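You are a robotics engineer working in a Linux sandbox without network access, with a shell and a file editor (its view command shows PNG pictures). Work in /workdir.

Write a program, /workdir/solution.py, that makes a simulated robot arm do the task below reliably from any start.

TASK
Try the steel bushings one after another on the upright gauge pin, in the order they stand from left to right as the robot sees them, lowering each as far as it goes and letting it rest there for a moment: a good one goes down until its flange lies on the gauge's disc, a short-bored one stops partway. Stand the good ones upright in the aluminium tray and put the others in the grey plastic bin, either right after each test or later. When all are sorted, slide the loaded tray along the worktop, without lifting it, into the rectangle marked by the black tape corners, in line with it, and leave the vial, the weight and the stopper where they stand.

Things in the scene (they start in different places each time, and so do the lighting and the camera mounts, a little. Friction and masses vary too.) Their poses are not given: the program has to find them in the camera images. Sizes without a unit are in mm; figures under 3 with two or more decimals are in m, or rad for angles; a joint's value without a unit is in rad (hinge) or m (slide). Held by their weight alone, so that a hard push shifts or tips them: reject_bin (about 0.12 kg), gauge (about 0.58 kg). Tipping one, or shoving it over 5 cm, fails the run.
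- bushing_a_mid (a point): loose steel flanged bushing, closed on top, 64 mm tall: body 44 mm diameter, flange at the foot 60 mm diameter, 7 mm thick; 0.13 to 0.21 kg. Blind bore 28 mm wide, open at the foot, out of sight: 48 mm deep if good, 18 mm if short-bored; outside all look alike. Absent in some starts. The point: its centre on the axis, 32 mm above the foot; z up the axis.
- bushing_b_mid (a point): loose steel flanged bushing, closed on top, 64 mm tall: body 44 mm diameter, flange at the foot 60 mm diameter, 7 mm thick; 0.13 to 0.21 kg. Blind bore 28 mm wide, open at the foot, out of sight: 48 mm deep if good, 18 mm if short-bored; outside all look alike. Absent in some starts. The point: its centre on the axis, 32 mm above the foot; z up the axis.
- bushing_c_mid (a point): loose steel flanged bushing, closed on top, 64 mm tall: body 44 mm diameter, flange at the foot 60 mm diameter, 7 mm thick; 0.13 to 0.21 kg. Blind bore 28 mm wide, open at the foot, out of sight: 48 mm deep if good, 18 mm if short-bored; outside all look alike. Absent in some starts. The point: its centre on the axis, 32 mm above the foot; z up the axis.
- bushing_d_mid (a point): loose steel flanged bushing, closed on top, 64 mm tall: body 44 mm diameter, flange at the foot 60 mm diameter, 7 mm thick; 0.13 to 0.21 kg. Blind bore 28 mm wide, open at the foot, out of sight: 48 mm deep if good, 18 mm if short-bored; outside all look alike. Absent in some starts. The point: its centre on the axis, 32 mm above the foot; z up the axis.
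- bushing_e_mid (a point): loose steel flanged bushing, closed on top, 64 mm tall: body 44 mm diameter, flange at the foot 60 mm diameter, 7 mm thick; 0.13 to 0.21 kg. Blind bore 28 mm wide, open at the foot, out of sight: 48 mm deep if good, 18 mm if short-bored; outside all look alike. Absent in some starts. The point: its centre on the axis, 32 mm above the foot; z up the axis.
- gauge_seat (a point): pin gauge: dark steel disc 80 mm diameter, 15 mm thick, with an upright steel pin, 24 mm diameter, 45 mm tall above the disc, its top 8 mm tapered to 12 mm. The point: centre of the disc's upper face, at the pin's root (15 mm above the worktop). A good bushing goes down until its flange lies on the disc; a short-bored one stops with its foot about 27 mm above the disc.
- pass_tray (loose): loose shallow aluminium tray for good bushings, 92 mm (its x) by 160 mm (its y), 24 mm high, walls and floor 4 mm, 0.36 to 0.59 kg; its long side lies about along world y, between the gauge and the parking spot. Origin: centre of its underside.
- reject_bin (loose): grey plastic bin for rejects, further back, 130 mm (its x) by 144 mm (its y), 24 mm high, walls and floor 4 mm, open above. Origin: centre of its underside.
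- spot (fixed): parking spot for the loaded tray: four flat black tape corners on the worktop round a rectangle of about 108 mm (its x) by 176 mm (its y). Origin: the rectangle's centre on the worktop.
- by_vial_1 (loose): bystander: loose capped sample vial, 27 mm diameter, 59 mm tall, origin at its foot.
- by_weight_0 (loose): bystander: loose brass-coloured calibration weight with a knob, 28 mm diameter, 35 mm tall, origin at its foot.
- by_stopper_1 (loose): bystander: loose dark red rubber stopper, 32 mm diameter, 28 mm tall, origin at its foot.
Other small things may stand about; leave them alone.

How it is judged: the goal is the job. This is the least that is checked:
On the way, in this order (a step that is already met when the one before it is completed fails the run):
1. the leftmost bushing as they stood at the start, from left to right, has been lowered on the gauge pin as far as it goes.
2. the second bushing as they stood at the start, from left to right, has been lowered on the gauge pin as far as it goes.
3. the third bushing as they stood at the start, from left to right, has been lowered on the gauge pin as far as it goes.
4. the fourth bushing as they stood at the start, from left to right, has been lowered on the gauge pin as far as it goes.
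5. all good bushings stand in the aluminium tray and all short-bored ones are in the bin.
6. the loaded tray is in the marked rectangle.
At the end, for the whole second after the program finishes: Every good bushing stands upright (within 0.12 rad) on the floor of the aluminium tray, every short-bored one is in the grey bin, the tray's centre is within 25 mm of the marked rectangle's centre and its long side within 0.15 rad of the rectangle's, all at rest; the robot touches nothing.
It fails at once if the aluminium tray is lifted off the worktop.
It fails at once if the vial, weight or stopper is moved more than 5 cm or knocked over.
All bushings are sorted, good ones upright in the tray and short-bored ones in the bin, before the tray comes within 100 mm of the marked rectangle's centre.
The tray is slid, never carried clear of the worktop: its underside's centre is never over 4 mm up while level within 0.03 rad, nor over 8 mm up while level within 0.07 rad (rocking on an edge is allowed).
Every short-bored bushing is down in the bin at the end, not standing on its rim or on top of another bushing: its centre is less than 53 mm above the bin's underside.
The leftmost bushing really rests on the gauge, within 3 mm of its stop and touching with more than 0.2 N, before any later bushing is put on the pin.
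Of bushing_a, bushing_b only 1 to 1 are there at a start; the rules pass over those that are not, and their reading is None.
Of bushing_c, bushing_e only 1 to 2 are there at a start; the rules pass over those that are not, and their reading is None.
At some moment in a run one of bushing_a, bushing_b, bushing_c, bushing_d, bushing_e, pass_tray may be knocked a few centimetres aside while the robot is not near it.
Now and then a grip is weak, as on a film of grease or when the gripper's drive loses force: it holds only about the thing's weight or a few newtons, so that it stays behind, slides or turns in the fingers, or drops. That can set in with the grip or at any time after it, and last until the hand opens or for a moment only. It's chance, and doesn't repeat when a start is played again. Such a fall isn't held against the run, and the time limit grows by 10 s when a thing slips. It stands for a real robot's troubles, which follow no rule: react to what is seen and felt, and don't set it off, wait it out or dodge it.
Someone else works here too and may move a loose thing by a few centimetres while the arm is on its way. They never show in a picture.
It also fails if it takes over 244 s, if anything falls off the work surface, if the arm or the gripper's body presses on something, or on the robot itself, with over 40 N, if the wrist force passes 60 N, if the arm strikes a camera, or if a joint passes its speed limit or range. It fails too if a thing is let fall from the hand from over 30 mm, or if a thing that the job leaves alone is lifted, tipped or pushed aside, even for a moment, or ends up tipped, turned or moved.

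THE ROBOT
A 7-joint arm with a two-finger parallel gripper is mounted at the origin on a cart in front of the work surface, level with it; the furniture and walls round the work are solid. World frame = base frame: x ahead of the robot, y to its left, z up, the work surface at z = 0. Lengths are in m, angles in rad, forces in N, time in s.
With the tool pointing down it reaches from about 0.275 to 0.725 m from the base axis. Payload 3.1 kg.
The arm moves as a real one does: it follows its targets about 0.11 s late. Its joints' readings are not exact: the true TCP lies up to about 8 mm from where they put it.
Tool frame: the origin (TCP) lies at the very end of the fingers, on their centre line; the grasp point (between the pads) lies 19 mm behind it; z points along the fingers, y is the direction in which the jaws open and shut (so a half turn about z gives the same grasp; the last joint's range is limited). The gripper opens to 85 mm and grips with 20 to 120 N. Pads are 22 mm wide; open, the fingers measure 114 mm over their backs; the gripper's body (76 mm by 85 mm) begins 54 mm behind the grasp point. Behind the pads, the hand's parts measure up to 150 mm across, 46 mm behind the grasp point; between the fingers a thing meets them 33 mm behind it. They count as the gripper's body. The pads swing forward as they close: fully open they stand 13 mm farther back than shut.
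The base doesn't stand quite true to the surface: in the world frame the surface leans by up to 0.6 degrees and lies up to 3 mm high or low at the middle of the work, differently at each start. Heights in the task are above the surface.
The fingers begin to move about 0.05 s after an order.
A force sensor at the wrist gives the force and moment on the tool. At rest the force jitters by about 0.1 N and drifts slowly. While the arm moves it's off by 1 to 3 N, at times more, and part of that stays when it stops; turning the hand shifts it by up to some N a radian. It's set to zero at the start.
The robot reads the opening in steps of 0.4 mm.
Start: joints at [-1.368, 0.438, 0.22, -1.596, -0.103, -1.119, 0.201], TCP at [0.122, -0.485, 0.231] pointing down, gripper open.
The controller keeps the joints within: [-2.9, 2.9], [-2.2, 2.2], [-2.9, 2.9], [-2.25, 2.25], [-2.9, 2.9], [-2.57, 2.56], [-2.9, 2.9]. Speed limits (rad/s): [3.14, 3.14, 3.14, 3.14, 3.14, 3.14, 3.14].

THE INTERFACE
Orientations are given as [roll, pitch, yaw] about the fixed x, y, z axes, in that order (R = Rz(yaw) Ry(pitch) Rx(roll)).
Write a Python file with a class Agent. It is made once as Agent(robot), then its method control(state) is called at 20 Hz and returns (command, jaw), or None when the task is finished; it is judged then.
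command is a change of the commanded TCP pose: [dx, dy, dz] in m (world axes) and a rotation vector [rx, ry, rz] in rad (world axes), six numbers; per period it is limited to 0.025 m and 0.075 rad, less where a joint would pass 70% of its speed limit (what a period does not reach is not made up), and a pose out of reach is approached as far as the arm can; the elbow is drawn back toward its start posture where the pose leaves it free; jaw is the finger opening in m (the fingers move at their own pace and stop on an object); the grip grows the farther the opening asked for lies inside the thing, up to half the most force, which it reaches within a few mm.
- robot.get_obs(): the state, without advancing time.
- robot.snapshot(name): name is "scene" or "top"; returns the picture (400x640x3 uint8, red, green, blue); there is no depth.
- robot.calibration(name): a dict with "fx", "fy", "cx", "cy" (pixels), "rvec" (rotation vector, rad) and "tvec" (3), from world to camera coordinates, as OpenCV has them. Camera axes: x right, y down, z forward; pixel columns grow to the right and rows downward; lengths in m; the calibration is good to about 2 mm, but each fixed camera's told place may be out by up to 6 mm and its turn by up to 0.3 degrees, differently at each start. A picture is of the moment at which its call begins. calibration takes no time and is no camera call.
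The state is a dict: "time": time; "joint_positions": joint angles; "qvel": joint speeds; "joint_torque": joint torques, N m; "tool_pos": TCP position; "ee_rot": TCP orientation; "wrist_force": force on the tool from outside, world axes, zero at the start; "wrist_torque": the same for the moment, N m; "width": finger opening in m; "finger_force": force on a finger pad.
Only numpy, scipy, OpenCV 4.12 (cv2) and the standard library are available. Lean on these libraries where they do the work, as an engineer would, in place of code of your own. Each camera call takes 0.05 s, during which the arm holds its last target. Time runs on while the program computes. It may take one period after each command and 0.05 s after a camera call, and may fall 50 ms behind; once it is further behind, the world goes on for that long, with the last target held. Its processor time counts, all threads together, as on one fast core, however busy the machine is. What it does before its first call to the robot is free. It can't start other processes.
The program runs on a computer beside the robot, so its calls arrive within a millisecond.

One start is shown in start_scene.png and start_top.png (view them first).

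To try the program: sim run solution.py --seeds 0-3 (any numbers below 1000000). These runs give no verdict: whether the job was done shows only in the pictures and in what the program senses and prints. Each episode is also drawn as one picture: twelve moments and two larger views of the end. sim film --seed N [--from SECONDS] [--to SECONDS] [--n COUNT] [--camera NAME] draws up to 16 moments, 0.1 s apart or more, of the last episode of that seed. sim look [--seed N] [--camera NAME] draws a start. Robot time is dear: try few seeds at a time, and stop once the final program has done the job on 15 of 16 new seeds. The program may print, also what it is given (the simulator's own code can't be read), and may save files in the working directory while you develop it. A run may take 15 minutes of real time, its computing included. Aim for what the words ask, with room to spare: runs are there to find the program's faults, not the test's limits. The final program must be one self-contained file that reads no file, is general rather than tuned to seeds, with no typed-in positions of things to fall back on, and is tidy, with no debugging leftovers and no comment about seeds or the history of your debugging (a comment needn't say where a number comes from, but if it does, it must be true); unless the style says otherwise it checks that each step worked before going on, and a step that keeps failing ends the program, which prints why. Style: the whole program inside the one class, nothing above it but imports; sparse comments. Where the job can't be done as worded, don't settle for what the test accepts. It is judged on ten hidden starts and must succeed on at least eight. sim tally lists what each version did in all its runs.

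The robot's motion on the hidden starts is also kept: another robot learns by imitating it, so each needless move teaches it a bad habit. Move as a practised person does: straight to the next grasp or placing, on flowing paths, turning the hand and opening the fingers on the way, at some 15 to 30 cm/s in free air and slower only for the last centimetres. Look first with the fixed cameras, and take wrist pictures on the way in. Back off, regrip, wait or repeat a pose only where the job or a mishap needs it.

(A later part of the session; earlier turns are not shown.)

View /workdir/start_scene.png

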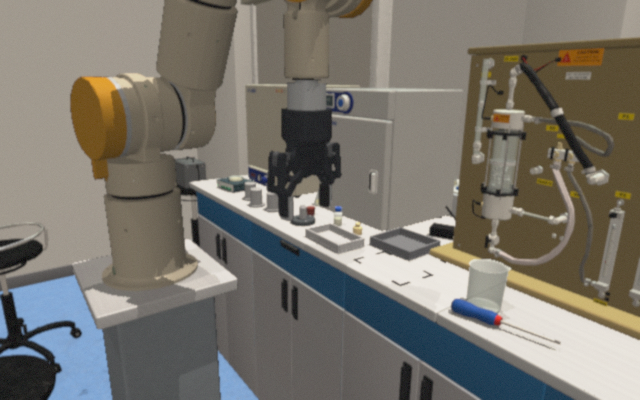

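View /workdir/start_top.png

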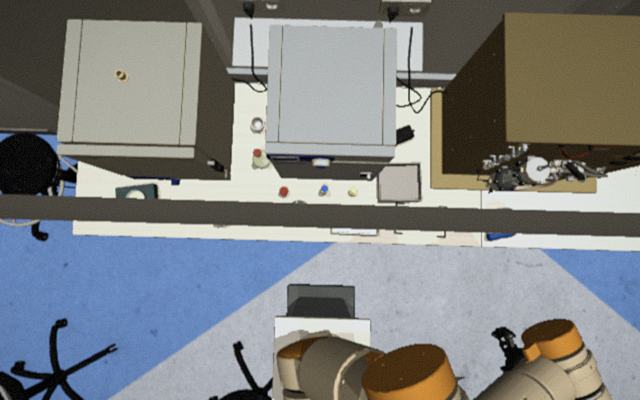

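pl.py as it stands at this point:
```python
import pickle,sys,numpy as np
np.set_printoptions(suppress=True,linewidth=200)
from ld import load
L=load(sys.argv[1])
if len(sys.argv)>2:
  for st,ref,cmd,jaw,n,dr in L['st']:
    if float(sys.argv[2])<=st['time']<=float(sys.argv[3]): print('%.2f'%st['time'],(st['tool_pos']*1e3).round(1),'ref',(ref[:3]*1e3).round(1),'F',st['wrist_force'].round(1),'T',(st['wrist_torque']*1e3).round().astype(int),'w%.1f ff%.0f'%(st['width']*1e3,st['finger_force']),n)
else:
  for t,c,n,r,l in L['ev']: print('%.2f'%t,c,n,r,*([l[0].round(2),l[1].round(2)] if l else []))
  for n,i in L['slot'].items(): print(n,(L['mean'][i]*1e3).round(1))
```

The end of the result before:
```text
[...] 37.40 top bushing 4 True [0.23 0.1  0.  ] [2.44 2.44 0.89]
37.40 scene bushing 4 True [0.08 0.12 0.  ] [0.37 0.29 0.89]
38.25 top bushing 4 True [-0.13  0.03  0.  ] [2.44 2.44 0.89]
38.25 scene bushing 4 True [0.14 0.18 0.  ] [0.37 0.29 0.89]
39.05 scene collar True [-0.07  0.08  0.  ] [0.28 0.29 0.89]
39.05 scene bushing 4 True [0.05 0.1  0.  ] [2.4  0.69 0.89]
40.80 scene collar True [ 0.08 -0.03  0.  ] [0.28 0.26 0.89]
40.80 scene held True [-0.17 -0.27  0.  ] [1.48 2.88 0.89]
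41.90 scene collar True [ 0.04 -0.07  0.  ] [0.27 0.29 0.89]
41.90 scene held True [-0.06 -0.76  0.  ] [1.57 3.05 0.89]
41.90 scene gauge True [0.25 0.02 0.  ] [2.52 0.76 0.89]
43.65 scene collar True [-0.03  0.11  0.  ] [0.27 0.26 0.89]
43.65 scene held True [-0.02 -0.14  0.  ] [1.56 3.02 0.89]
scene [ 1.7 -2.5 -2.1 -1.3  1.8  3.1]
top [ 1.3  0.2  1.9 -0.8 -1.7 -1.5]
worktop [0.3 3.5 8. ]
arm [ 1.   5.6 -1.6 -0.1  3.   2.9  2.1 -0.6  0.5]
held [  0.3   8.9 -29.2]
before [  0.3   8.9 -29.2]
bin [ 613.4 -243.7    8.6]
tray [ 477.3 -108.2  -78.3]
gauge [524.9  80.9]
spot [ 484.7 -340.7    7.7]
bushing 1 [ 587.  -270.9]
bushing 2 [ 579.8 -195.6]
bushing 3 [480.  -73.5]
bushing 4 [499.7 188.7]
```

View /workdir/pics/film_30_2.png

```bash
cd /workdir; python3 pl.py 2 4.3 14.6; python3 pl.py 2 44.3 46
```

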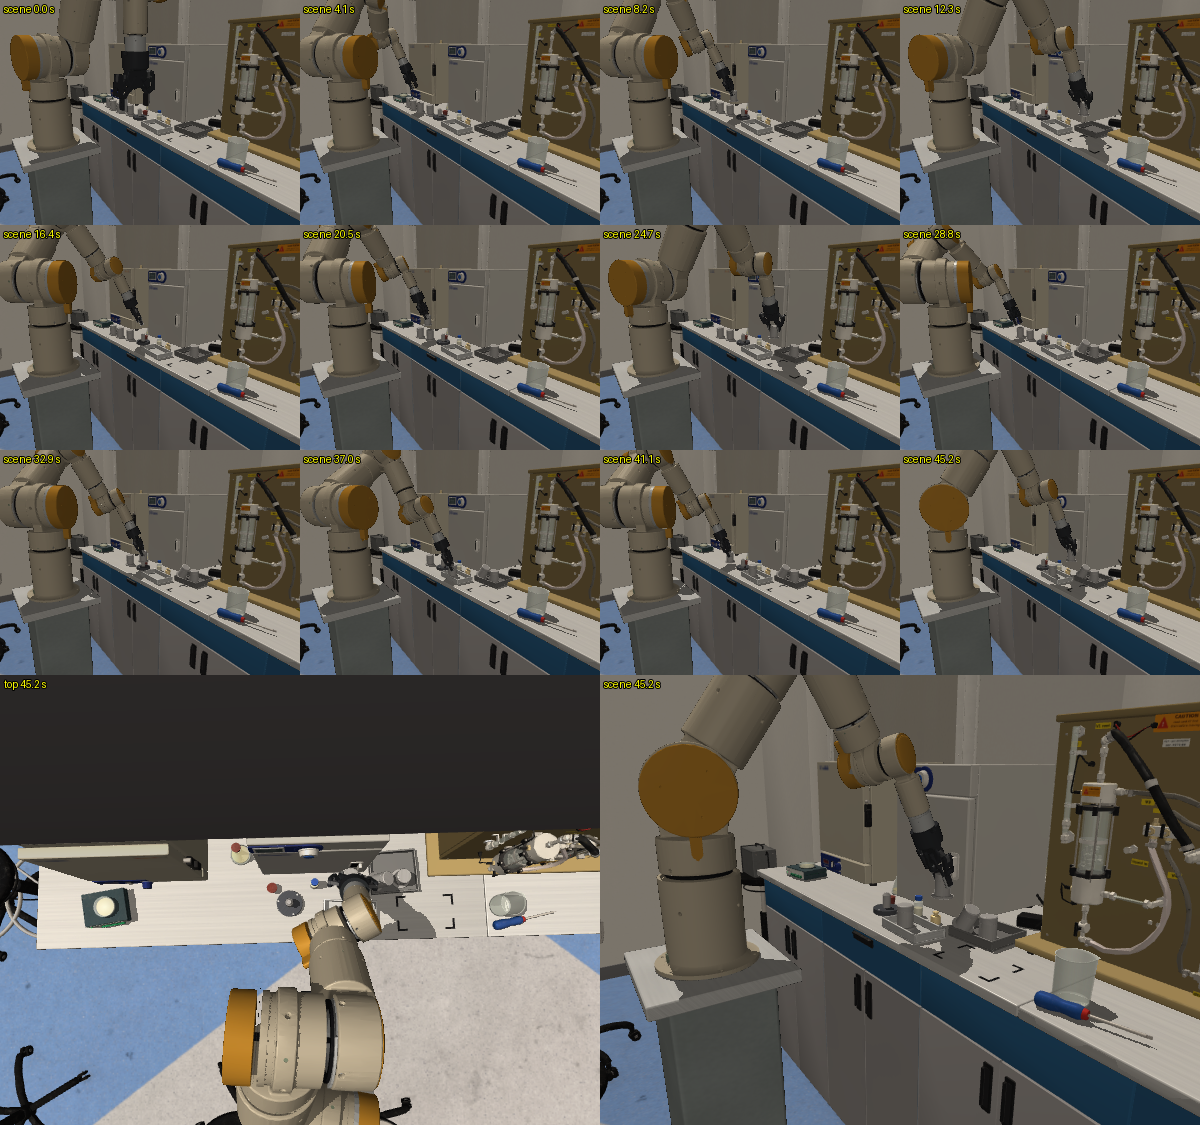

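```text
4.30 [484.  370.  126.5] ref [488.1 410.9 115.7] F [ 0.6  0.4 -0. ] T [288 261   8] w82.0 ff0 pick
4.35 [485.3 382.3 123.6] ref [489.3 421.7 113.2] F [-0.9  0.  -0.5] T [284 268   1] w82.0 ff0 pick/wait
4.40 [486.5 394.5 120.8] ref [490.2 430.6 110.7] F [-1.4 -0.2 -0.3] T [293 275   0] w82.0 ff0 pick/wait
4.45 [487.6 406.4 117.8] ref [490.8 436.9 108.2] F [-0.1  1.1  0.1] T [315 271  16] w82.0 ff0 pick/wait
4.50 [488.5 417.6 114.8] ref [491.2 440.6 105.3] F [-1.5  1.8  1.7] T [336 272  20] w82.0 ff0 pick/snap/snap
4.55 [489.  427.1 111.6] ref [491.6 442.5  98.2] F [-0.4  1.4 -0.3] T [374 290  23] w82.0 ff0 pick/arrive
4.65 [489.4 439.3 104.8] ref [492.  442.4  93.8] F [-0.1  1.   0. ] T [427 316  41] w82.0 ff0 pick/arrive
4.70 [489.3 441.3 102.1] ref [492.6 442.1  88.9] F [-0.4  0.5  0.5] T [378 313  27] w82.0 ff0 pick/arrive
4.75 [489.5 440.8  99.9] ref [493.5 441.7  83.7] F [-0.   0.   1.2] T [273 277   0] w82.0 ff0 pick/arrive
4.80 [490.3 440.   96.3] ref [494.3 441.3  78.3] F [-0.3  0.4  0.2] T [287 325 -13] w82.0 ff0 pick/arrive
4.85 [492.1 439.8  92.2] ref [495.  441.   72.9] F [-0.1  0.7 -0.1] T [300 292   5] w82.0 ff0 pick/arrive
4.90 [494.  439.3  87.5] ref [495.5 440.8  67.6] F [-0.  -0.3  0.5] T [281 259   9] w82.0 ff0 pick/arrive
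4.95 [495.5 438.8  82.2] ref [495.7 440.7  62.5] F [-0.1 -0.1 -0.2] T [275 271   1] w82.0 ff0 pick/arrive
5.00 [496.3 438.6  76.4] ref [495.8 440.6  57.4] F [-0.5 -0.4 -1.5] T [279 277   8] w82.0 ff0 pick/arrive
5.05 [496.7 438.7  70.8] ref [495.8 440.6  52.4] F [-0.7  0.  -0.2] T [292 285   9] w82.0 ff0 pick/arrive
5.10 [496.8 438.8  65.3] ref [495.8 440.6  47.5] F [ 0.7 -0.7 -0.9] T [286 279  -1] w82.0 ff0 pick/arrive
5.15 [496.8 439.2  60.1] ref [495.8 440.6  43. ] F [-0.7 -0.6 -0.2] T [297 289  13] w82.0 ff0 pick/arrive/wait
5.20 [496.8 439.6  55.2] ref [495.8 440.6  39.2] F [ 0.1  0.  -0.8] T [291 291  -5] w82.0 ff0 pick/arrive/wait
5.25 [496.8 439.8  50.3] ref [495.8 440.6  36.4] F [0.3 0.4 0.3] T [296 305   2] w82.0 ff0 pick/arrive/wait
5.30 [496.9 439.9  45.8] ref [495.8 440.6  34.7] F [-0.4  0.3 -0.8] T [300 306   2] w82.0 ff0 pick/arrive/wait
5.35 [497.1 439.9  41.9] ref [495.8 440.6  33.9] F [-0.2  0.2 -0.6] T [301 321   1] w82.0 ff0 pick/arrive/wait
5.40 [497.4 440.   39. ] ref [495.8 440.6  33.6] F [-0.6  0.6 -0.4] T [299 326  -2] w82.0 ff0 pick/arrive/wait
5.45 [497.8 440.1  37.2] ref [495.8 440.6  33.6] F [-0.  -0.2 -0.2] T [303 288  11] w82.0 ff0 pick/arrive/wait
5.50 [497.5 440.2  36. ] ref [495.8 440.6  33.6] F [-0.8 -0.1 -0.2] T [289 303  -3] w82.0 ff0 pick/arrive/wait
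5.55 [497.1 440.4  35.4] ref [495.8 440.6  33.6] F [-0.5 -0.1 -0. ] T [286 310  -8] w82.0 ff0 pick/wait
5.60 [497.  440.6  35.3] ref [495.8 440.6  33.6] F [-0.2  0.3  0.2] T [288 298   9] w82.0 ff0 pick/wait
5.65 [496.9 440.8  35.2] ref [495.8 440.6  33.6] F [-0.2  0.2  0. ] T [285 281  -1] w76.4 ff0 pick/wait
5.70 [496.7 440.8  35.1] ref [495.8 440.6  33.6] F [ 0.  -0.   0.4] T [287 290  -6] w69.7 ff0 pick/wait
5.75 [496.5 440.8  34.8] ref [495.8 440.6  33.6] F [ 0.  -0.3  0.3] T [287 292   2] w62.3 ff0 pick/wait
5.80 [496.2 440.5  34.6] ref [495.8 440.6  33.6] F [-1.  -2.4  1. ] T [ 81 362 -85] w55.3 ff0 pick/wait
5.85 [496.  440.5  34.2] ref [495.8 440.6  33.6] F [-0.4 -0.7  0.5] T [229 304 -15] w47.5 ff0 pick/wait
5.90 [496.3 440.7  34.5] ref [495.8 440.6  33.6] F [-0.1  1.2  0.8] T [343 252  16] w42.6 ff61 pick/wait
5.95 [496.3 440.8  34.5] ref [495.8 440.6  33.6] F [-1.3  0.8  7.6] T [ -5  16 -10] w42.6 ff62 pick/wait
6.00 [496.3 440.8  34.5] ref [495.8 440.6  33.6] F [-0.8  0.5  5.4] T [41 72 -7] w42.6 ff62 pick/wait
6.05 [496.3 440.8  34.4] ref [495.8 440.6  33.6] F [-0.9  0.5  6.7] T [-39 -35  -7] w42.6 ff62 pick/wait
6.10 [496.4 440.8  34.5] ref [495.8 440.6  33.6] F [-1.   0.6  7.5] T [-72 -18 -32] w42.6 ff62 pick/wait
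6.15 [496.3 440.8  34.4] ref [495.8 440.6  33.6] F [-1.1  0.7  8. ] T [-102  -51  -21] w42.6 ff62 pick/wait
6.20 [496.3 440.8  34.5] ref [495.8 440.6  33.6] F [-0.9  0.7  8.4] T [-129  -83  -17] w42.6 ff62 pick/wait
6.25 [496.3 440.8  34.4] ref [495.8 440.6  33.6] F [-1.1  0.5  8.8] T [-156  -92  -33] w42.6 ff62 pick/snap/snap
6.30 [496.3 440.8  34.5] ref [495.8 440.6  35. ] F [-1.   0.6  9.4] T [-200 -129  -36] w42.6 ff62 gauge
6.40 [496.3 440.8  34.5] ref [495.8 440.6  37.9] F [-1.1  0.5 10. ] T [-232 -206    3] w42.6 ff62 gauge
6.45 [496.3 440.8  34.5] ref [495.8 440.6  42.9] F [1.1 1.  7. ] T [  50 -387  128] w42.6 ff62 gauge
6.50 [496.  440.6  34.5] ref [495.8 440.6  50. ] F [1.2 0.4 5.9] T [ 138 -472  120] w42.6 ff62 gauge
6.55 [495.4 440.5  34.5] ref [495.8 440.6  58.9] F [2.2 0.1 4.4] T [  98 -477   94] w42.6 ff62 gauge
6.60 [493.3 440.   35.5] ref [495.8 440.6  68.6] F [-0.7 -0.4 -4.3] T [524 473   7] w42.6 ff61 gauge
6.65 [491.5 438.8  40.6] ref [495.8 440.6  78.6] F [-1.7 -1.3 -5.9] T [419 564 -57] w42.6 ff61 gauge
6.70 [492.  438.8  50.7] ref [495.8 440.5  88.5] F [ 0.   0.6 -4. ] T [396 446 -20] w42.6 ff61 gauge
6.75 [493.6 439.7  63.1] ref [495.8 439.9  98. ] F [ 1.4  0.8 -1.9] T [408 368  11] w42.6 ff61 gauge
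6.80 [495.1 440.4  75.8] ref [495.9 437.9 106.4] F [ 2.   1.3 -1.3] T [404 346  11] w42.6 ff61 gauge
6.85 [496.  440.6  87.7] ref [496.1 433.6 113. ] F [ 0.9  0.2 -0.1] T [395 333  17] w42.6 ff61 gauge
6.90 [496.1 440.4  97.8] ref [496.4 426.7 117.4] F [0.  0.1 0.2] T [382 318  28] w42.6 ff61 gauge
6.95 [495.9 440.1 106.3] ref [496.9 417.2 119.9] F [ 0.2  0.5 -0.8] T [402 370  16] w42.6 ff61 gauge
7.00 [495.8 437.9 113.9] ref [497.4 405.9 120.8] F [ 1.3  2.5 -0.5] T [592 335  91] w42.6 ff61 gauge
7.05 [495.  431.5 119.3] ref [498.  393.7 121. ] F [-0.4  1.5  0.1] T [389 363   8] w42.6 ff61 gauge
7.10 [494.5 423.7 121.7] ref [498.6 381.2 121. ] F [-0.3  2.1 -0.2] T [495 412  47] w42.6 ff61 gauge
7.15 [494.6 413.  122.7] ref [499.2 368.7 121. ] F [ 1.   1.1 -0.4] T [476 415  29] w42.6 ff61 gauge
7.20 [495.3 400.1 123.2] ref [499.7 356.2 121. ] F [ 0.5 -0.1 -1.2] T [396 398   5] w42.6 ff61 gauge
7.25 [496.3 386.8 123.4] ref [500.3 343.7 121. ] F [-0.4 -0.6 -0.7] T [369 383 -13] w42.6 ff61 gauge
7.30 [497.1 373.9 123.6] ref [500.9 331.2 121. ] F [ 0.5 -0.2 -0.5] T [373 379 -10] w42.6 ff61 gauge
7.35 [498.  361.4 123.8] ref [501.5 318.7 121. ] F [-1.5  0.3 -1.6] T [379 390  -6] w42.6 ff61 gauge
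7.40 [498.7 349.  123.8] ref [502.1 306.3 121. ] F [-0.4  0.1 -1.9] T [391 389  -6] w42.6 ff61 gauge
7.45 [499.5 336.7 123.9] ref [502.7 293.8 121. ] F [ 0.2 -0.6 -1.2] T [389 394   3] w42.6 ff61 gauge
7.50 [500.3 324.2 123.9] ref [503.2 281.3 121. ] F [ 0.6  0.2 -1.6] T [382 390   4] w42.6 ff61 gauge
7.55 [501.  311.8 123.9] ref [503.8 268.8 121. ] F [ 0.8  0.  -1.1] T [378 392   0] w42.6 ff61 gauge
7.60 [501.8 299.4 124. ] ref [504.4 256.3 121. ] F [ 0.5 -0.4 -0.6] T [389 393   9] w42.6 ff61 gauge
7.65 [502.4 286.9 123.9] ref [505.  243.8 121. ] F [-0.2 -0.6 -1. ] T [391 385   2] w42.6 ff61 gauge
7.70 [502.9 274.5 123.8] ref [505.6 231.3 121. ] F [-0.1  0.6 -1.8] T [386 386  12] w42.6 ff61 gauge
7.75 [503.3 262.  123.6] ref [506.2 218.9 121. ] F [-0.2  0.  -2.6] T [383 391   7] w42.6 ff61 gauge
7.80 [503.6 249.5 123.3] ref [506.8 206.4 121. ] F [-1.2 -0.  -0.7] T [393 421   6] w42.6 ff61 gauge
7.85 [504.3 237.  123.3] ref [507.3 193.9 121. ] F [-1.7 -1.5 -2. ] T [384 402  -5] w42.6 ff61 gauge
7.90 [505.2 224.6 123.4] ref [507.9 181.4 121. ] F [-1.8 -1.1 -1.1] T [382 378  -4] w42.6 ff61 gauge
7.95 [506.1 212.1 123.5] ref [508.5 168.9 121. ] F [-1.1 -0.3 -1.7] T [386 393   2] w42.6 ff61 gauge
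8.00 [506.9 199.6 123.5] ref [509.1 156.4 121. ] F [-0.4  0.3 -0.3] T [384 393   2] w42.6 ff61 gauge
8.05 [507.8 187.2 123.6] ref [509.7 143.9 121. ] F [-0.3  0.6 -0.7] T [387 402   2] w42.6 ff61 gauge
8.10 [508.6 174.6 123.6] ref [510.3 131.5 121. ] F [ 1.  -0.1  0.6] T [390 389   3] w42.6 ff61 gauge
8.15 [509.4 162.1 123.6] ref [510.8 119.2 121. ] F [ 0.1 -0.9 -0.8] T [378 399  13] w42.6 ff61 gauge
8.20 [510.3 149.6 123.7] ref [511.4 107.7 120.9] F [-0.1 -0.6 -0.9] T [383 394   3] w42.6 ff61 gauge/wait
8.25 [511.1 137.1 123.7] ref [511.8  97.9 120.6] F [ 0.1  0.4 -1.7] T [374 384   7] w42.6 ff61 gauge/wait
8.30 [511.8 124.7 123.8] ref [512.2  90.6 119.7] F [-0.5  0.3 -1.2] T [356 378 -10] w42.6 ff61 gauge/wait
8.35 [512.5 112.9 123.7] ref [512.4  86.  118.2] F [-0.1 -0.2 -1.3] T [322 386 -15] w42.6 ff61 gauge/snap/snap
8.40 [513.  102.5 123.5] ref [512.9  82.8 113.6] F [ 0.5 -1.1 -1.2] T [262 388 -39] w42.6 ff61 gauge/lower
8.50 [514.4  88.5 123.1] ref [513.6  82.4 111.2] F [-0.  -2.7 -1.6] T [200 409 -61] w42.6 ff61 gauge/lower
8.55 [515.3  86.2 122.6] ref [514.8  82.  108.9] F [ 0.5 -1.1  0.3] T [194 327 -36] w42.6 ff61 gauge/lower
8.60 [515.8  86.3 118.9] ref [516.6  81.3 107.1] F [ 0.5  0.7 -1.7] T [442 376  35] w42.6 ff61 gauge/lower
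8.65 [515.8  85.1 114.2] ref [518.7  80.4 105.4] F [ 0.4  0.3 -1.6] T [432 376  34] w42.6 ff61 gauge/lower
8.70 [515.   82.7 109.6] ref [521.1  79.5 104. ] F [ 0.5 -0.6 -1.7] T [342 382 -14] w42.6 ff61 gauge/lower
8.75 [514.1  80.7 105.3] ref [523.5  78.6 102.5] F [-0.2  0.4 -2.8] T [441 480 -15] w42.6 ff61 gauge/lower
8.80 [515.   78.8 102.4] ref [525.7  77.7 101.1] F [-1.1 -0.5 -1.8] T [378 504 -42] w42.6 ff61 gauge/lower
8.85 [517.9  77.5 100.8] ref [527.5  77.   99.7] F [-0.9 -0.3 -1.5] T [376 423 -11] w42.6 ff61 gauge/lower
8.90 [521.5  76.7  99.8] ref [528.8  76.6  98.4] F [ 0.   0.4 -1.3] T [403 373   8] w42.6 ff61 gauge/lower
8.95 [524.9  76.   98.9] ref [529.5  76.3  97.1] F [-0.4 -0.  -1.8] T [388 348  16] w42.6 ff61 gauge/lower
9.00 [527.3  75.   97.9] ref [529.8  76.2  95.8] F [-0.3  0.1 -1.1] T [372 319  25] w42.6 ff61 gauge/lower
9.05 [528.6  74.2  96.5] ref [529.9  76.1  94.5] F [ 0.1 -0.4 -1.2] T [386 355  14] w42.6 ff61 gauge/lower
9.10 [529.1  73.6  95. ] ref [529.9  76.1  93.3] F [-0.3 -0.2 -1.4] T [376 376   3] w42.6 ff61 gauge/lower
9.15 [529.4  73.   93.6] ref [529.9  76.1  92. ] F [ 0.2 -0.1 -1.8] T [427 379  18] w42.6 ff61 gauge/lower
9.20 [529.6  71.5  92.3] ref [529.9  76.1  90.8] F [ 0.3  0.4 -2.3] T [415 386   9] w42.6 ff61 gauge/lower
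9.25 [529.6  70.   91.1] ref [529.9  76.1  89.5] F [ 0.2 -0.5 -1.5] T [324 360 -22] w42.6 ff61 gauge/lower
9.30 [529.6  69.9  89.9] ref [529.9  76.1  88.3] F [ 0.1 -0.6 -1.4] T [351 378 -13] w42.6 ff61 gauge/lower
9.35 [529.7  70.7  88.6] ref [529.9  76.1  87. ] F [ 0.3  0.2 -1.1] T [394 382   9] w42.6 ff61 gauge/lower
9.40 [529.6  71.5  87.3] ref [529.9  76.1  85.8] F [-0.1  0.3 -1.1] T [399 377   2] w42.6 ff61 gauge/lower
9.45 [529.6  72.1  86. ] ref [529.9  76.1  84.5] F [ 0.   0.2 -1.4] T [400 387   2] w42.6 ff61 gauge/lower
9.50 [529.5  72.6  84.8] ref [529.9  76.1  83.3] F [-0.1 -0.3 -1.7] T [396 382   5] w42.6 ff61 gauge/lower
9.55 [529.5  72.9  83.5] ref [529.9  76.1  82. ] F [ 0.   0.1 -1.5] T [416 383  10] w42.6 ff61 gauge/lower
9.60 [529.6  73.4  82.3] ref [529.9  76.1  80.8] F [ 0.1  0.2 -1.3] T [583 391  48] w42.6 ff61 gauge/lower
9.65 [529.6  73.7  81. ] ref [529.9  76.1  79.5] F [ 0.2  0.3 -1.1] T [537 393  51] w42.6 ff61 gauge/lower
9.70 [529.5  73.7  79.7] ref [529.9  76.1  78.3] F [ 0.2  0.4 -1.1] T [557 394  39] w42.6 ff61 gauge/lower
9.75 [529.5  73.8  78.5] ref [529.9  76.1  77. ] F [ 0.1  0.5 -1.3] T [572 391  59] w42.6 ff61 gauge/lower
9.80 [529.5  73.8  77.2] ref [529.9  76.1  75.8] F [-0.   0.6 -1.3] T [584 390  46] w42.6 ff61 gauge/lower
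9.85 [529.4  73.8  76. ] ref [529.9  76.1  74.5] F [-0.2  1.  -1.2] T [608 384  54] w42.6 ff61 gauge/lower
9.90 [529.5  73.8  74.7] ref [529.9  76.1  73.2] F [-0.3  0.9 -1.1] T [624 391  58] w42.6 ff61 gauge/lower
9.95 [529.5  73.8  73.5] ref [529.9  76.1  73.2] F [-1.9  2.8  5.2] T [381  51  93] w42.6 ff62 gauge/wait
10.00 [530.2  73.4  73.4] ref [529.9  76.1  73.2] F [-4.2  3.  16. ] T [-27 120 -43] w42.6 ff63 gauge/wait
10.05 [530.8  73.   73.3] ref [529.9  76.1  73.2] F [-4.8  3.2 24.2] T [-417 -169  -84] w42.6 ff63 gauge/wait
10.10 [531.   72.8  73.3] ref [529.9  76.1  73.2] F [-4.7  3.1 21.9] T [-345 -117  -63] w42.6 ff63 gauge/wait
10.15 [531.   72.7  73.3] ref [529.9  76.1  73.2] F [-4.9  2.8 22.3] T [-427  -96 -110] w42.6 ff63 gauge/wait
10.20 [531.   72.7  73.3] ref [529.9  76.1  73.2] F [-4.6  2.5 21.8] T [-440 -121 -100] w42.6 ff63 gauge/wait
10.25 [531.   72.7  73.3] ref [529.9  76.1  73.2] F [-4.3  2.3 21. ] T [-444 -144  -86] w42.6 ff63 gauge/snap/snap
10.30 [531.   72.8  73.3] ref [529.9  76.1  73.2] F [-4.2  2.3 21. ] T [-437 -129  -91] w42.6 ff63 gauge/wait
10.40 [531.   72.8  73.3] ref [529.9  76.1  73.2] F [-4.5  2.4 21.2] T [-464 -122 -110] w42.6 ff63 gauge/wait
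10.45 [531.   72.7  73.3] ref [529.9  76.1  73.2] F [-4.5  2.5 21.1] T [-422 -116 -105] w42.6 ff63 gauge/wait
10.50 [531.   72.8  73.3] ref [529.9  76.1  73.2] F [-4.2  2.4 21.1] T [-455 -166  -97] w42.6 ff63 gauge/wait
10.55 [531.   72.8  73.3] ref [529.9  76.1  73.4] F [-4.2  2.6 20.9] T [-434 -142 -101] w42.6 ff63 place
10.60 [531.   72.8  73.3] ref [529.9  76.1  74.6] F [-4.4  2.4 21. ] T [-428 -146  -92] w42.6 ff63 place
10.65 [531.   72.8  73.3] ref [529.9  76.1  77.5] F [-3.   1.3 19.4] T [-553 -283  -82] w42.6 ff63 place
10.70 [530.9  73.   73.4] ref [529.9  76.1  82.5] F [-0.3 -0.8 15.1] T [-805 -533  -82] w42.6 ff62 place
10.75 [530.8  73.2  73.4] ref [529.9  76.   89.5] F [ 1.7 -2.  14. ] T [-994 -930  -33] w42.6 ff62 place
10.80 [529.6  73.2  73.8] ref [530.1  75.1  97.6] F [ 0.7  0.7 -2.7] T [534 329  60] w42.6 ff61 place
10.85 [527.6  73.1  76.8] ref [530.4  72.7 105.4] F [-0.3 -0.8 -3.4] T [443 394   1] w42.6 ff61 place
10.90 [527.1  74.1  83.4] ref [531.2  68.  111.6] F [-0.7 -0.1 -0.9] T [414 439  -7] w42.6 ff61 place
10.95 [527.9  75.1  91.5] ref [532.4  60.6 115.6] F [-0.8  0.5 -1.6] T [478 469   6] w42.6 ff61 place
11.00 [530.8  74.9 100.4] ref [534.   50.8 117.7] F [-0.8  0.8 -1.3] T [423 437   4] w42.6 ff61 place
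11.05 [533.8  72.3 108.3] ref [535.8  39.4 118.4] F [1.2 3.1 1.9] T [530 196 116] w42.6 ff61 place
11.10 [534.5  65.7 112.7] ref [537.8  27.2 118.6] F [-2.6  0.9 -0.3] T [387 457 -14] w42.6 ff61 place
11.15 [536.2  58.  114.6] ref [539.7  14.9 118.6] F [-0.4  2.9 -1.1] T [534 378  79] w42.6 ff61 place
11.20 [537.6  46.6 115.5] ref [541.7   2.6 118.6] F [0.1 1.7 0. ] T [432 418  42] w42.6 ff61 place
11.25 [538.9  33.  115.7] ref [543.7  -9.8 118.6] F [-1.1 -0.2 -1.5] T [316 436  -4] w42.6 ff61 place
11.30 [540.3  19.3 115.6] ref [545.7 -22.1 118.6] F [-1.4 -0.  -0.9] T [278 476 -15] w42.6 ff61 place
11.35 [542.2   6.4 115.5] ref [547.7 -34.5 118.6] F [-1.6 -0.5 -2.4] T [274 453 -10] w42.6 ff61 place
11.40 [544.1  -6.1 115.3] ref [549.7 -46.8 118.6] F [-0.3 -1.  -0.6] T [270 468   2] w42.6 ff61 place
11.45 [546.2 -19.  115.4] ref [551.6 -59.1 118.6] F [ 0.6  1.7 -0.8] T [383 465  53] w42.6 ff61 place
11.50 [548.1 -33.4 116. ] ref [553.6 -71.5 118.6] F [-0.9  0.3 -1.9] T [213 468 -17] w42.6 ff61 place
11.55 [549.7 -47.  116.1] ref [555.6 -83.8 118.6] F [ 0.2 -0.8 -0.6] T [159 498 -22] w42.6 ff61 place
11.60 [551.5 -59.1 115.7] ref [557.6 -96.2 118.6] F [-0.5 -0.1 -1.8] T [224 525   4] w42.6 ff61 place
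11.65 [553.5 -71.2 115.4] ref [ 559.6 -108.5  118.6] F [-0.1 -0.1 -2. ] T [201 502   7] w42.6 ff61 place
11.70 [555.2 -83.5 115.1] ref [ 561.6 -120.9  118.6] F [-0.2  1.3 -1.8] T [170 526   5] w42.6 ff61 place
11.75 [557.  -95.8 114.7] ref [ 563.5 -133.2  118.6] F [ 0.5  0.9 -0.9] T [153 508  -5] w42.6 ff61 place
11.80 [ 559.  -107.9  114.5] ref [ 565.5 -145.5  118.6] F [-2.  -0.6 -0.9] T [ 67 587 -33] w42.6 ff61 place
11.85 [ 562.3 -118.8  114.8] ref [ 567.5 -157.9  118.6] F [ 1.  -1.1 -0.4] T [142 480  18] w42.6 ff61 place
11.90 [ 564.5 -130.4  114.8] ref [ 569.5 -170.2  118.6] F [-0.2 -0.  -0.1] T [ 88 471  17] w42.6 ff61 place
11.95 [ 565.5 -142.1  114.4] ref [ 571.5 -182.6  118.6] F [ 0.2 -0.6  0.7] T [  3 541 -19] w42.6 ff61 place
12.00 [ 566.6 -152.7  114. ] ref [ 573.5 -194.9  118.6] F [-0.6 -0.8 -0.3] T [  6 544 -14] w42.6 ff61 place
12.05 [ 567.9 -162.5  113.5] ref [ 575.5 -207.2  118.6] F [-0.2 -0.1 -1.1] T [ 17 535  -4] w42.6 ff61 place
12.10 [ 569.3 -171.9  113.1] ref [ 577.4 -219.6  118.6] F [-0.3  0.7 -2. ] T [ 19 541   1] w42.6 ff61 place
12.15 [ 571.1 -181.4  113. ] ref [ 579.4 -231.9  118.6] F [ 0.4  1.7 -3.4] T [ 71 594  32] w42.6 ff61 place
12.20 [ 573.4 -192.4  114.8] ref [ 581.4 -244.2  118.6] F [ 0.5 -0.6 -0.6] T [ 21 543   9] w42.6 ff61 place/snap_both/snap/snap
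12.25 [ 574.8 -203.4  115.4] ref [ 584.9 -266.1  118.6] F [ 2.7 -0.3 -0.2] T [ -7 303  12] w42.6 ff61 place/snap_both/snap/snap
12.35 [ 576.  -228.4  112.9] ref [ 587.1 -279.4  118.6] F [ 2.1 -4.  -0.9] T [-420  283 -190] w42.6 ff61 place/track/search
12.45 [ 579.1 -244.7  112.6] ref [ 587.7 -282.3  118.6] F [ 4.6 -1.  -0.1] T [-150   54  -74] w42.6 ff61 place
12.50 [ 577.5 -251.5  111.2] ref [ 588.6 -283.5  118.4] F [-3.6 -2.8 -2.9] T [-270  912  -33] w42.6 ff61 place/lower
12.55 [ 579.7 -255.6  111.5] ref [ 590.  -283.8  117.5] F [ 2.  -0.3 -1.2] T [-74 308  -2] w42.6 ff61 place/lower
12.60 [ 580.2 -260.1  111.3] ref [ 591.7 -283.9  115.4] F [-1.9 -1.  -2.5] T [-179  653   -6] w42.6 ff61 place/lower
12.65 [ 582.2 -263.8  111.8] ref [ 593.5 -284.   111.7] F [-0.2 -1.2 -0.5] T [-217  495  -40] w42.6 ff61 place/lower
12.70 [ 584.9 -265.5  112.1] ref [ 594.8 -284.1  106.3] F [-0.1  0.5 -0.3] T [-23 512  46] w42.6 ff61 place/lower
12.75 [ 587.8 -267.9  111.6] ref [ 595.5 -284.2   99.7] F [ 1.8 -0.1  0.8] T [-146  306  -29] w42.6 ff61 place/lower
12.80 [ 588.1 -269.9  107.8] ref [ 595.7 -284.2   92.4] F [-0.   0.2 -0. ] T [-193  478  -24] w42.6 ff61 place/lower
12.85 [ 588.4 -270.6  102.3] ref [ 595.7 -284.2   85. ] F [-0.4  1.2 -0.3] T [-165  534   -5] w42.6 ff61 place/lower
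12.90 [ 589.2 -270.4   96. ] ref [ 595.7 -284.2   78. ] F [-0.2  0.3 -0.8] T [-159  443  -18] w42.6 ff61 place/lower
12.95 [ 589.2 -269.5   88.6] ref [ 595.7 -284.2   71.8] F [ 0.2 -0.6 -1. ] T [-110  498    1] w42.6 ff61 place/lower
13.00 [ 588.9 -269.2   81. ] ref [ 595.7 -284.2   66.5] F [-0.4 -0.  -1.9] T [-126  533   17] w42.6 ff61 place/lower
13.05 [ 588.8 -269.1   73.8] ref [ 595.7 -284.2   62.4] F [-0.   0.5 -1.4] T [-149  527  -11] w42.6 ff61 place/lower
13.10 [ 588.7 -269.1   67.4] ref [ 595.7 -284.2   59.1] F [ 0.2  0.8 -2. ] T [-122  542    5] w42.6 ff61 place/lower
13.15 [ 588.9 -269.5   62.1] ref [ 595.7 -284.3   56.5] F [ 0.4  0.2 -1.7] T [-132  539    7] w42.6 ff61 place/lower
13.20 [ 589.5 -270.1   58.1] ref [ 595.5 -284.5   54. ] F [ 0.3 -0.2 -2. ] T [-146  503    3] w42.6 ff61 place/lower
13.25 [ 589.9 -270.5   54.8] ref [ 595.2 -285.    51.7] F [-0.1  0.9 -1.4] T [-145  519   -2] w42.6 ff61 place/lower
13.30 [ 590.  -270.8   52.1] ref [ 594.7 -285.6   49.4] F [-0.6  0.7 -1.4] T [-143  516    6] w42.6 ff61 place/lower
13.35 [ 590.2 -271.    49.8] ref [ 594.1 -286.4   47.3] F [-0.3  0.2 -2.3] T [-150  529    4] w42.6 ff61 place/lower
13.40 [ 590.6 -271.1   47.9] ref [ 593.5 -287.2   45.3] F [-0.  -0.  -1.5] T [-142  513   -4] w42.6 ff61 place/lower
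13.45 [ 591.  -271.3   46.1] ref [ 593.1 -287.9   43.6] F [-0.4  0.1 -1.4] T [-121  498   -2] w42.6 ff61 place/lower
13.50 [ 591.1 -271.7   44.2] ref [ 592.7 -288.4   42.2] F [ 0.2  0.1 -1.4] T [-132  492    2] w42.6 ff61 place/lower
13.55 [ 590.8 -272.3   42.3] ref [ 592.6 -288.6   40.9] F [-0.4  0.3 -1.7] T [-140  506    1] w42.6 ff61 place/lower
13.60 [ 590.4 -272.9   40.5] ref [ 592.5 -288.7   39.8] F [-0.7 -0.6 -1.6] T [-148  524   -4] w42.6 ff61 place/lower
13.65 [ 590.1 -273.4   39. ] ref [ 592.5 -288.7   38.8] F [-0.1 -0.2 -1.3] T [-161  532    0] w42.6 ff61 place/lower
13.70 [ 590.1 -273.5   37.8] ref [ 592.5 -288.7   37.8] F [-0.3 -0.3 -1.7] T [-154  535    2] w42.6 ff61 place/lower
13.75 [ 590.3 -273.5   36.8] ref [ 592.5 -288.7   36.8] F [-0.2 -0.1 -1.7] T [-140  519   -6] w42.6 ff61 place/lower
13.80 [ 590.5 -273.3   35.8] ref [ 592.5 -288.7   35.8] F [-0.3 -0.1 -1.4] T [-143  518    3] w42.6 ff61 place/lower
13.85 [ 590.7 -273.2   35. ] ref [ 592.5 -288.7   34.8] F [-0.1 -0.3 -1.6] T [-142  516   -3] w42.6 ff61 place/lower
13.90 [ 590.9 -273.1   34. ] ref [ 592.5 -288.7   33.8] F [ 0.1  0.2 -1.2] T [-140  505    4] w42.6 ff61 place/lower
13.95 [ 591.  -273.    33.1] ref [ 592.5 -288.7   32.8] F [-3.7  0.8  7.2] T [ 93 121  98] w42.6 ff62 place/snap_both/snap/snap
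14.00 [ 592.1 -273.5   33. ] ref [ 592.5 -288.7   32.8] F [-3.   0.1 10. ] T [ 147 -133  104] w42.6 ff62 place/snap_both/snap/snap
14.10 [ 591.1 -272.8   30.3] ref [ 592.5 -288.7   32.8] F [ 0.   0.1 -0.2] T [-91 412  10] w54.6 ff0 place/wait
14.20 [ 590.9 -272.6   29.7] ref [ 592.5 -288.7   32.8] F [-0.3  0.1  0.1] T [-99 396   5] w54.9 ff0 place/wait
14.25 [ 590.9 -272.7   29.7] ref [ 592.5 -288.7   33. ] F [0.1 0.2 0.3] T [-99 367   0] w54.9 ff0 place/scan_row/search
14.30 [ 590.7 -272.7   29.5] ref [ 592.5 -288.7   34.2] F [-0.2  0.1 -0. ] T [-122  410   -8] w54.9 ff0 place/scan_row/search
14.35 [ 591.6 -272.7   29.9] ref [ 592.5 -288.7   37.1] F [-0.8  1.  -0.5] T [-22 429  38] w54.9 ff0 place/scan_row
14.40 [ 592.6 -274.4   31. ] ref [ 592.5 -288.7   42.1] F [ 0.4 -1.  -0.2] T [-154  347  -23] w54.9 ff0 pick
14.45 [ 592.2 -275.2   31.6] ref [ 592.5 -288.7   49.2] F [-0.2 -0.6  0.3] T [-166  375  -30] w54.9 ff0 pick
14.50 [ 591.4 -274.2   32.2] ref [ 592.5 -288.7   58. ] F [ 0.1 -0.2 -1.2] T [-121  400   -7] w60.9 ff0 pick
14.55 [ 590.4 -273.4   35.6] ref [ 592.5 -288.7   67.8] F [-1.5  0.5 -2.4] T [-103  469   13] w67.9 ff0 pick
14.60 [ 590.5 -273.6   42.5] ref [ 592.5 -288.6   77.7] F [-0.8  0.4 -0.2] T [-122  390  -10] w75.0 ff0 pick
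44.30 [531.9  68.9 102.6] ref [539.1  43.2 116.6] F [-0.1  2.4 -1. ] T [505 369  49] w42.6 ff61 place
44.35 [534.5  65.  109.6] ref [543.1  32.1 117.2] F [0.4 2.7 0.3] T [502 314  68] w42.6 ff61 place
44.40 [536.6  57.4 113.9] ref [547.3  20.5 117.3] F [-2.5  1.5 -0.4] T [424 450  11] w42.6 ff61 place
44.45 [540.   48.  116.1] ref [551.5   8.7 117.3] F [-0.1  2.  -0. ] T [421 365  45] w42.6 ff61 place
44.50 [543.2  36.5 116.7] ref [555.7  -3.1 117.3] F [-0.3  1.6 -0.9] T [376 414  17] w42.6 ff61 place
44.55 [546.6  24.1 116.6] ref [559.9 -14.8 117.3] F [-1.3  0.1 -1.9] T [319 437  -4] w42.6 ff61 place
44.60 [550.1  11.4 116.2] ref [564.1 -26.6 117.3] F [-0.5  0.5 -1.6] T [285 459   1] w42.6 ff61 place
44.65 [554.   -0.8 115.9] ref [568.4 -38.4 117.3] F [-1.6 -0.3 -2.5] T [271 456  -5] w42.6 ff61 place
44.70 [558.  -12.7 115.7] ref [572.6 -50.1 117.3] F [-0.3  0.8 -2.2] T [261 466   0] w42.6 ff61 place
44.75 [562.1 -24.6 115.5] ref [576.8 -61.9 117.3] F [ 0.1  1.2 -0.5] T [249 461   5] w42.6 ff61 place
44.80 [566.1 -36.4 115.2] ref [581.  -73.7 117.3] F [ 0.3  0.9 -2. ] T [223 475   4] w42.6 ff61 place
44.85 [570.2 -48.1 115. ] ref [585.2 -85.4 117.3] F [-0.7  0.4 -1.3] T [207 487  -4] w42.6 ff61 place
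44.90 [574.2 -59.9 114.7] ref [589.5 -97.2 117.3] F [-1.4 -0.2 -1.3] T [190 484   6] w42.6 ff61 place
44.95 [578.2 -71.6 114.4] ref [ 593.7 -109.   117.3] F [-1.7 -0.7 -1.5] T [169 505  -7] w42.6 ff61 place
45.00 [582.2 -83.2 114.1] ref [ 597.9 -120.7  117.3] F [-1.2 -1.6 -3.4] T [124 549 -19] w42.6 ff61 place
45.05 [587.3 -94.3 114.2] ref [ 602.1 -132.5  117.3] F [-0.6 -0.2 -1.8] T [115 555 -12] w42.6 ff61 place
45.10 [ 591.2 -105.5  113.8] ref [ 606.3 -144.2  117.3] F [-9.8  3.1  0.6] T [ 642 2835  185] w42.6 ff61 place
45.15 [ 590.7 -108.5  109. ] ref [ 610.6 -156.   117.3] F [-52.6  58.7  13.7] T [9708 8356 4372] w42.6 ff66 place
```

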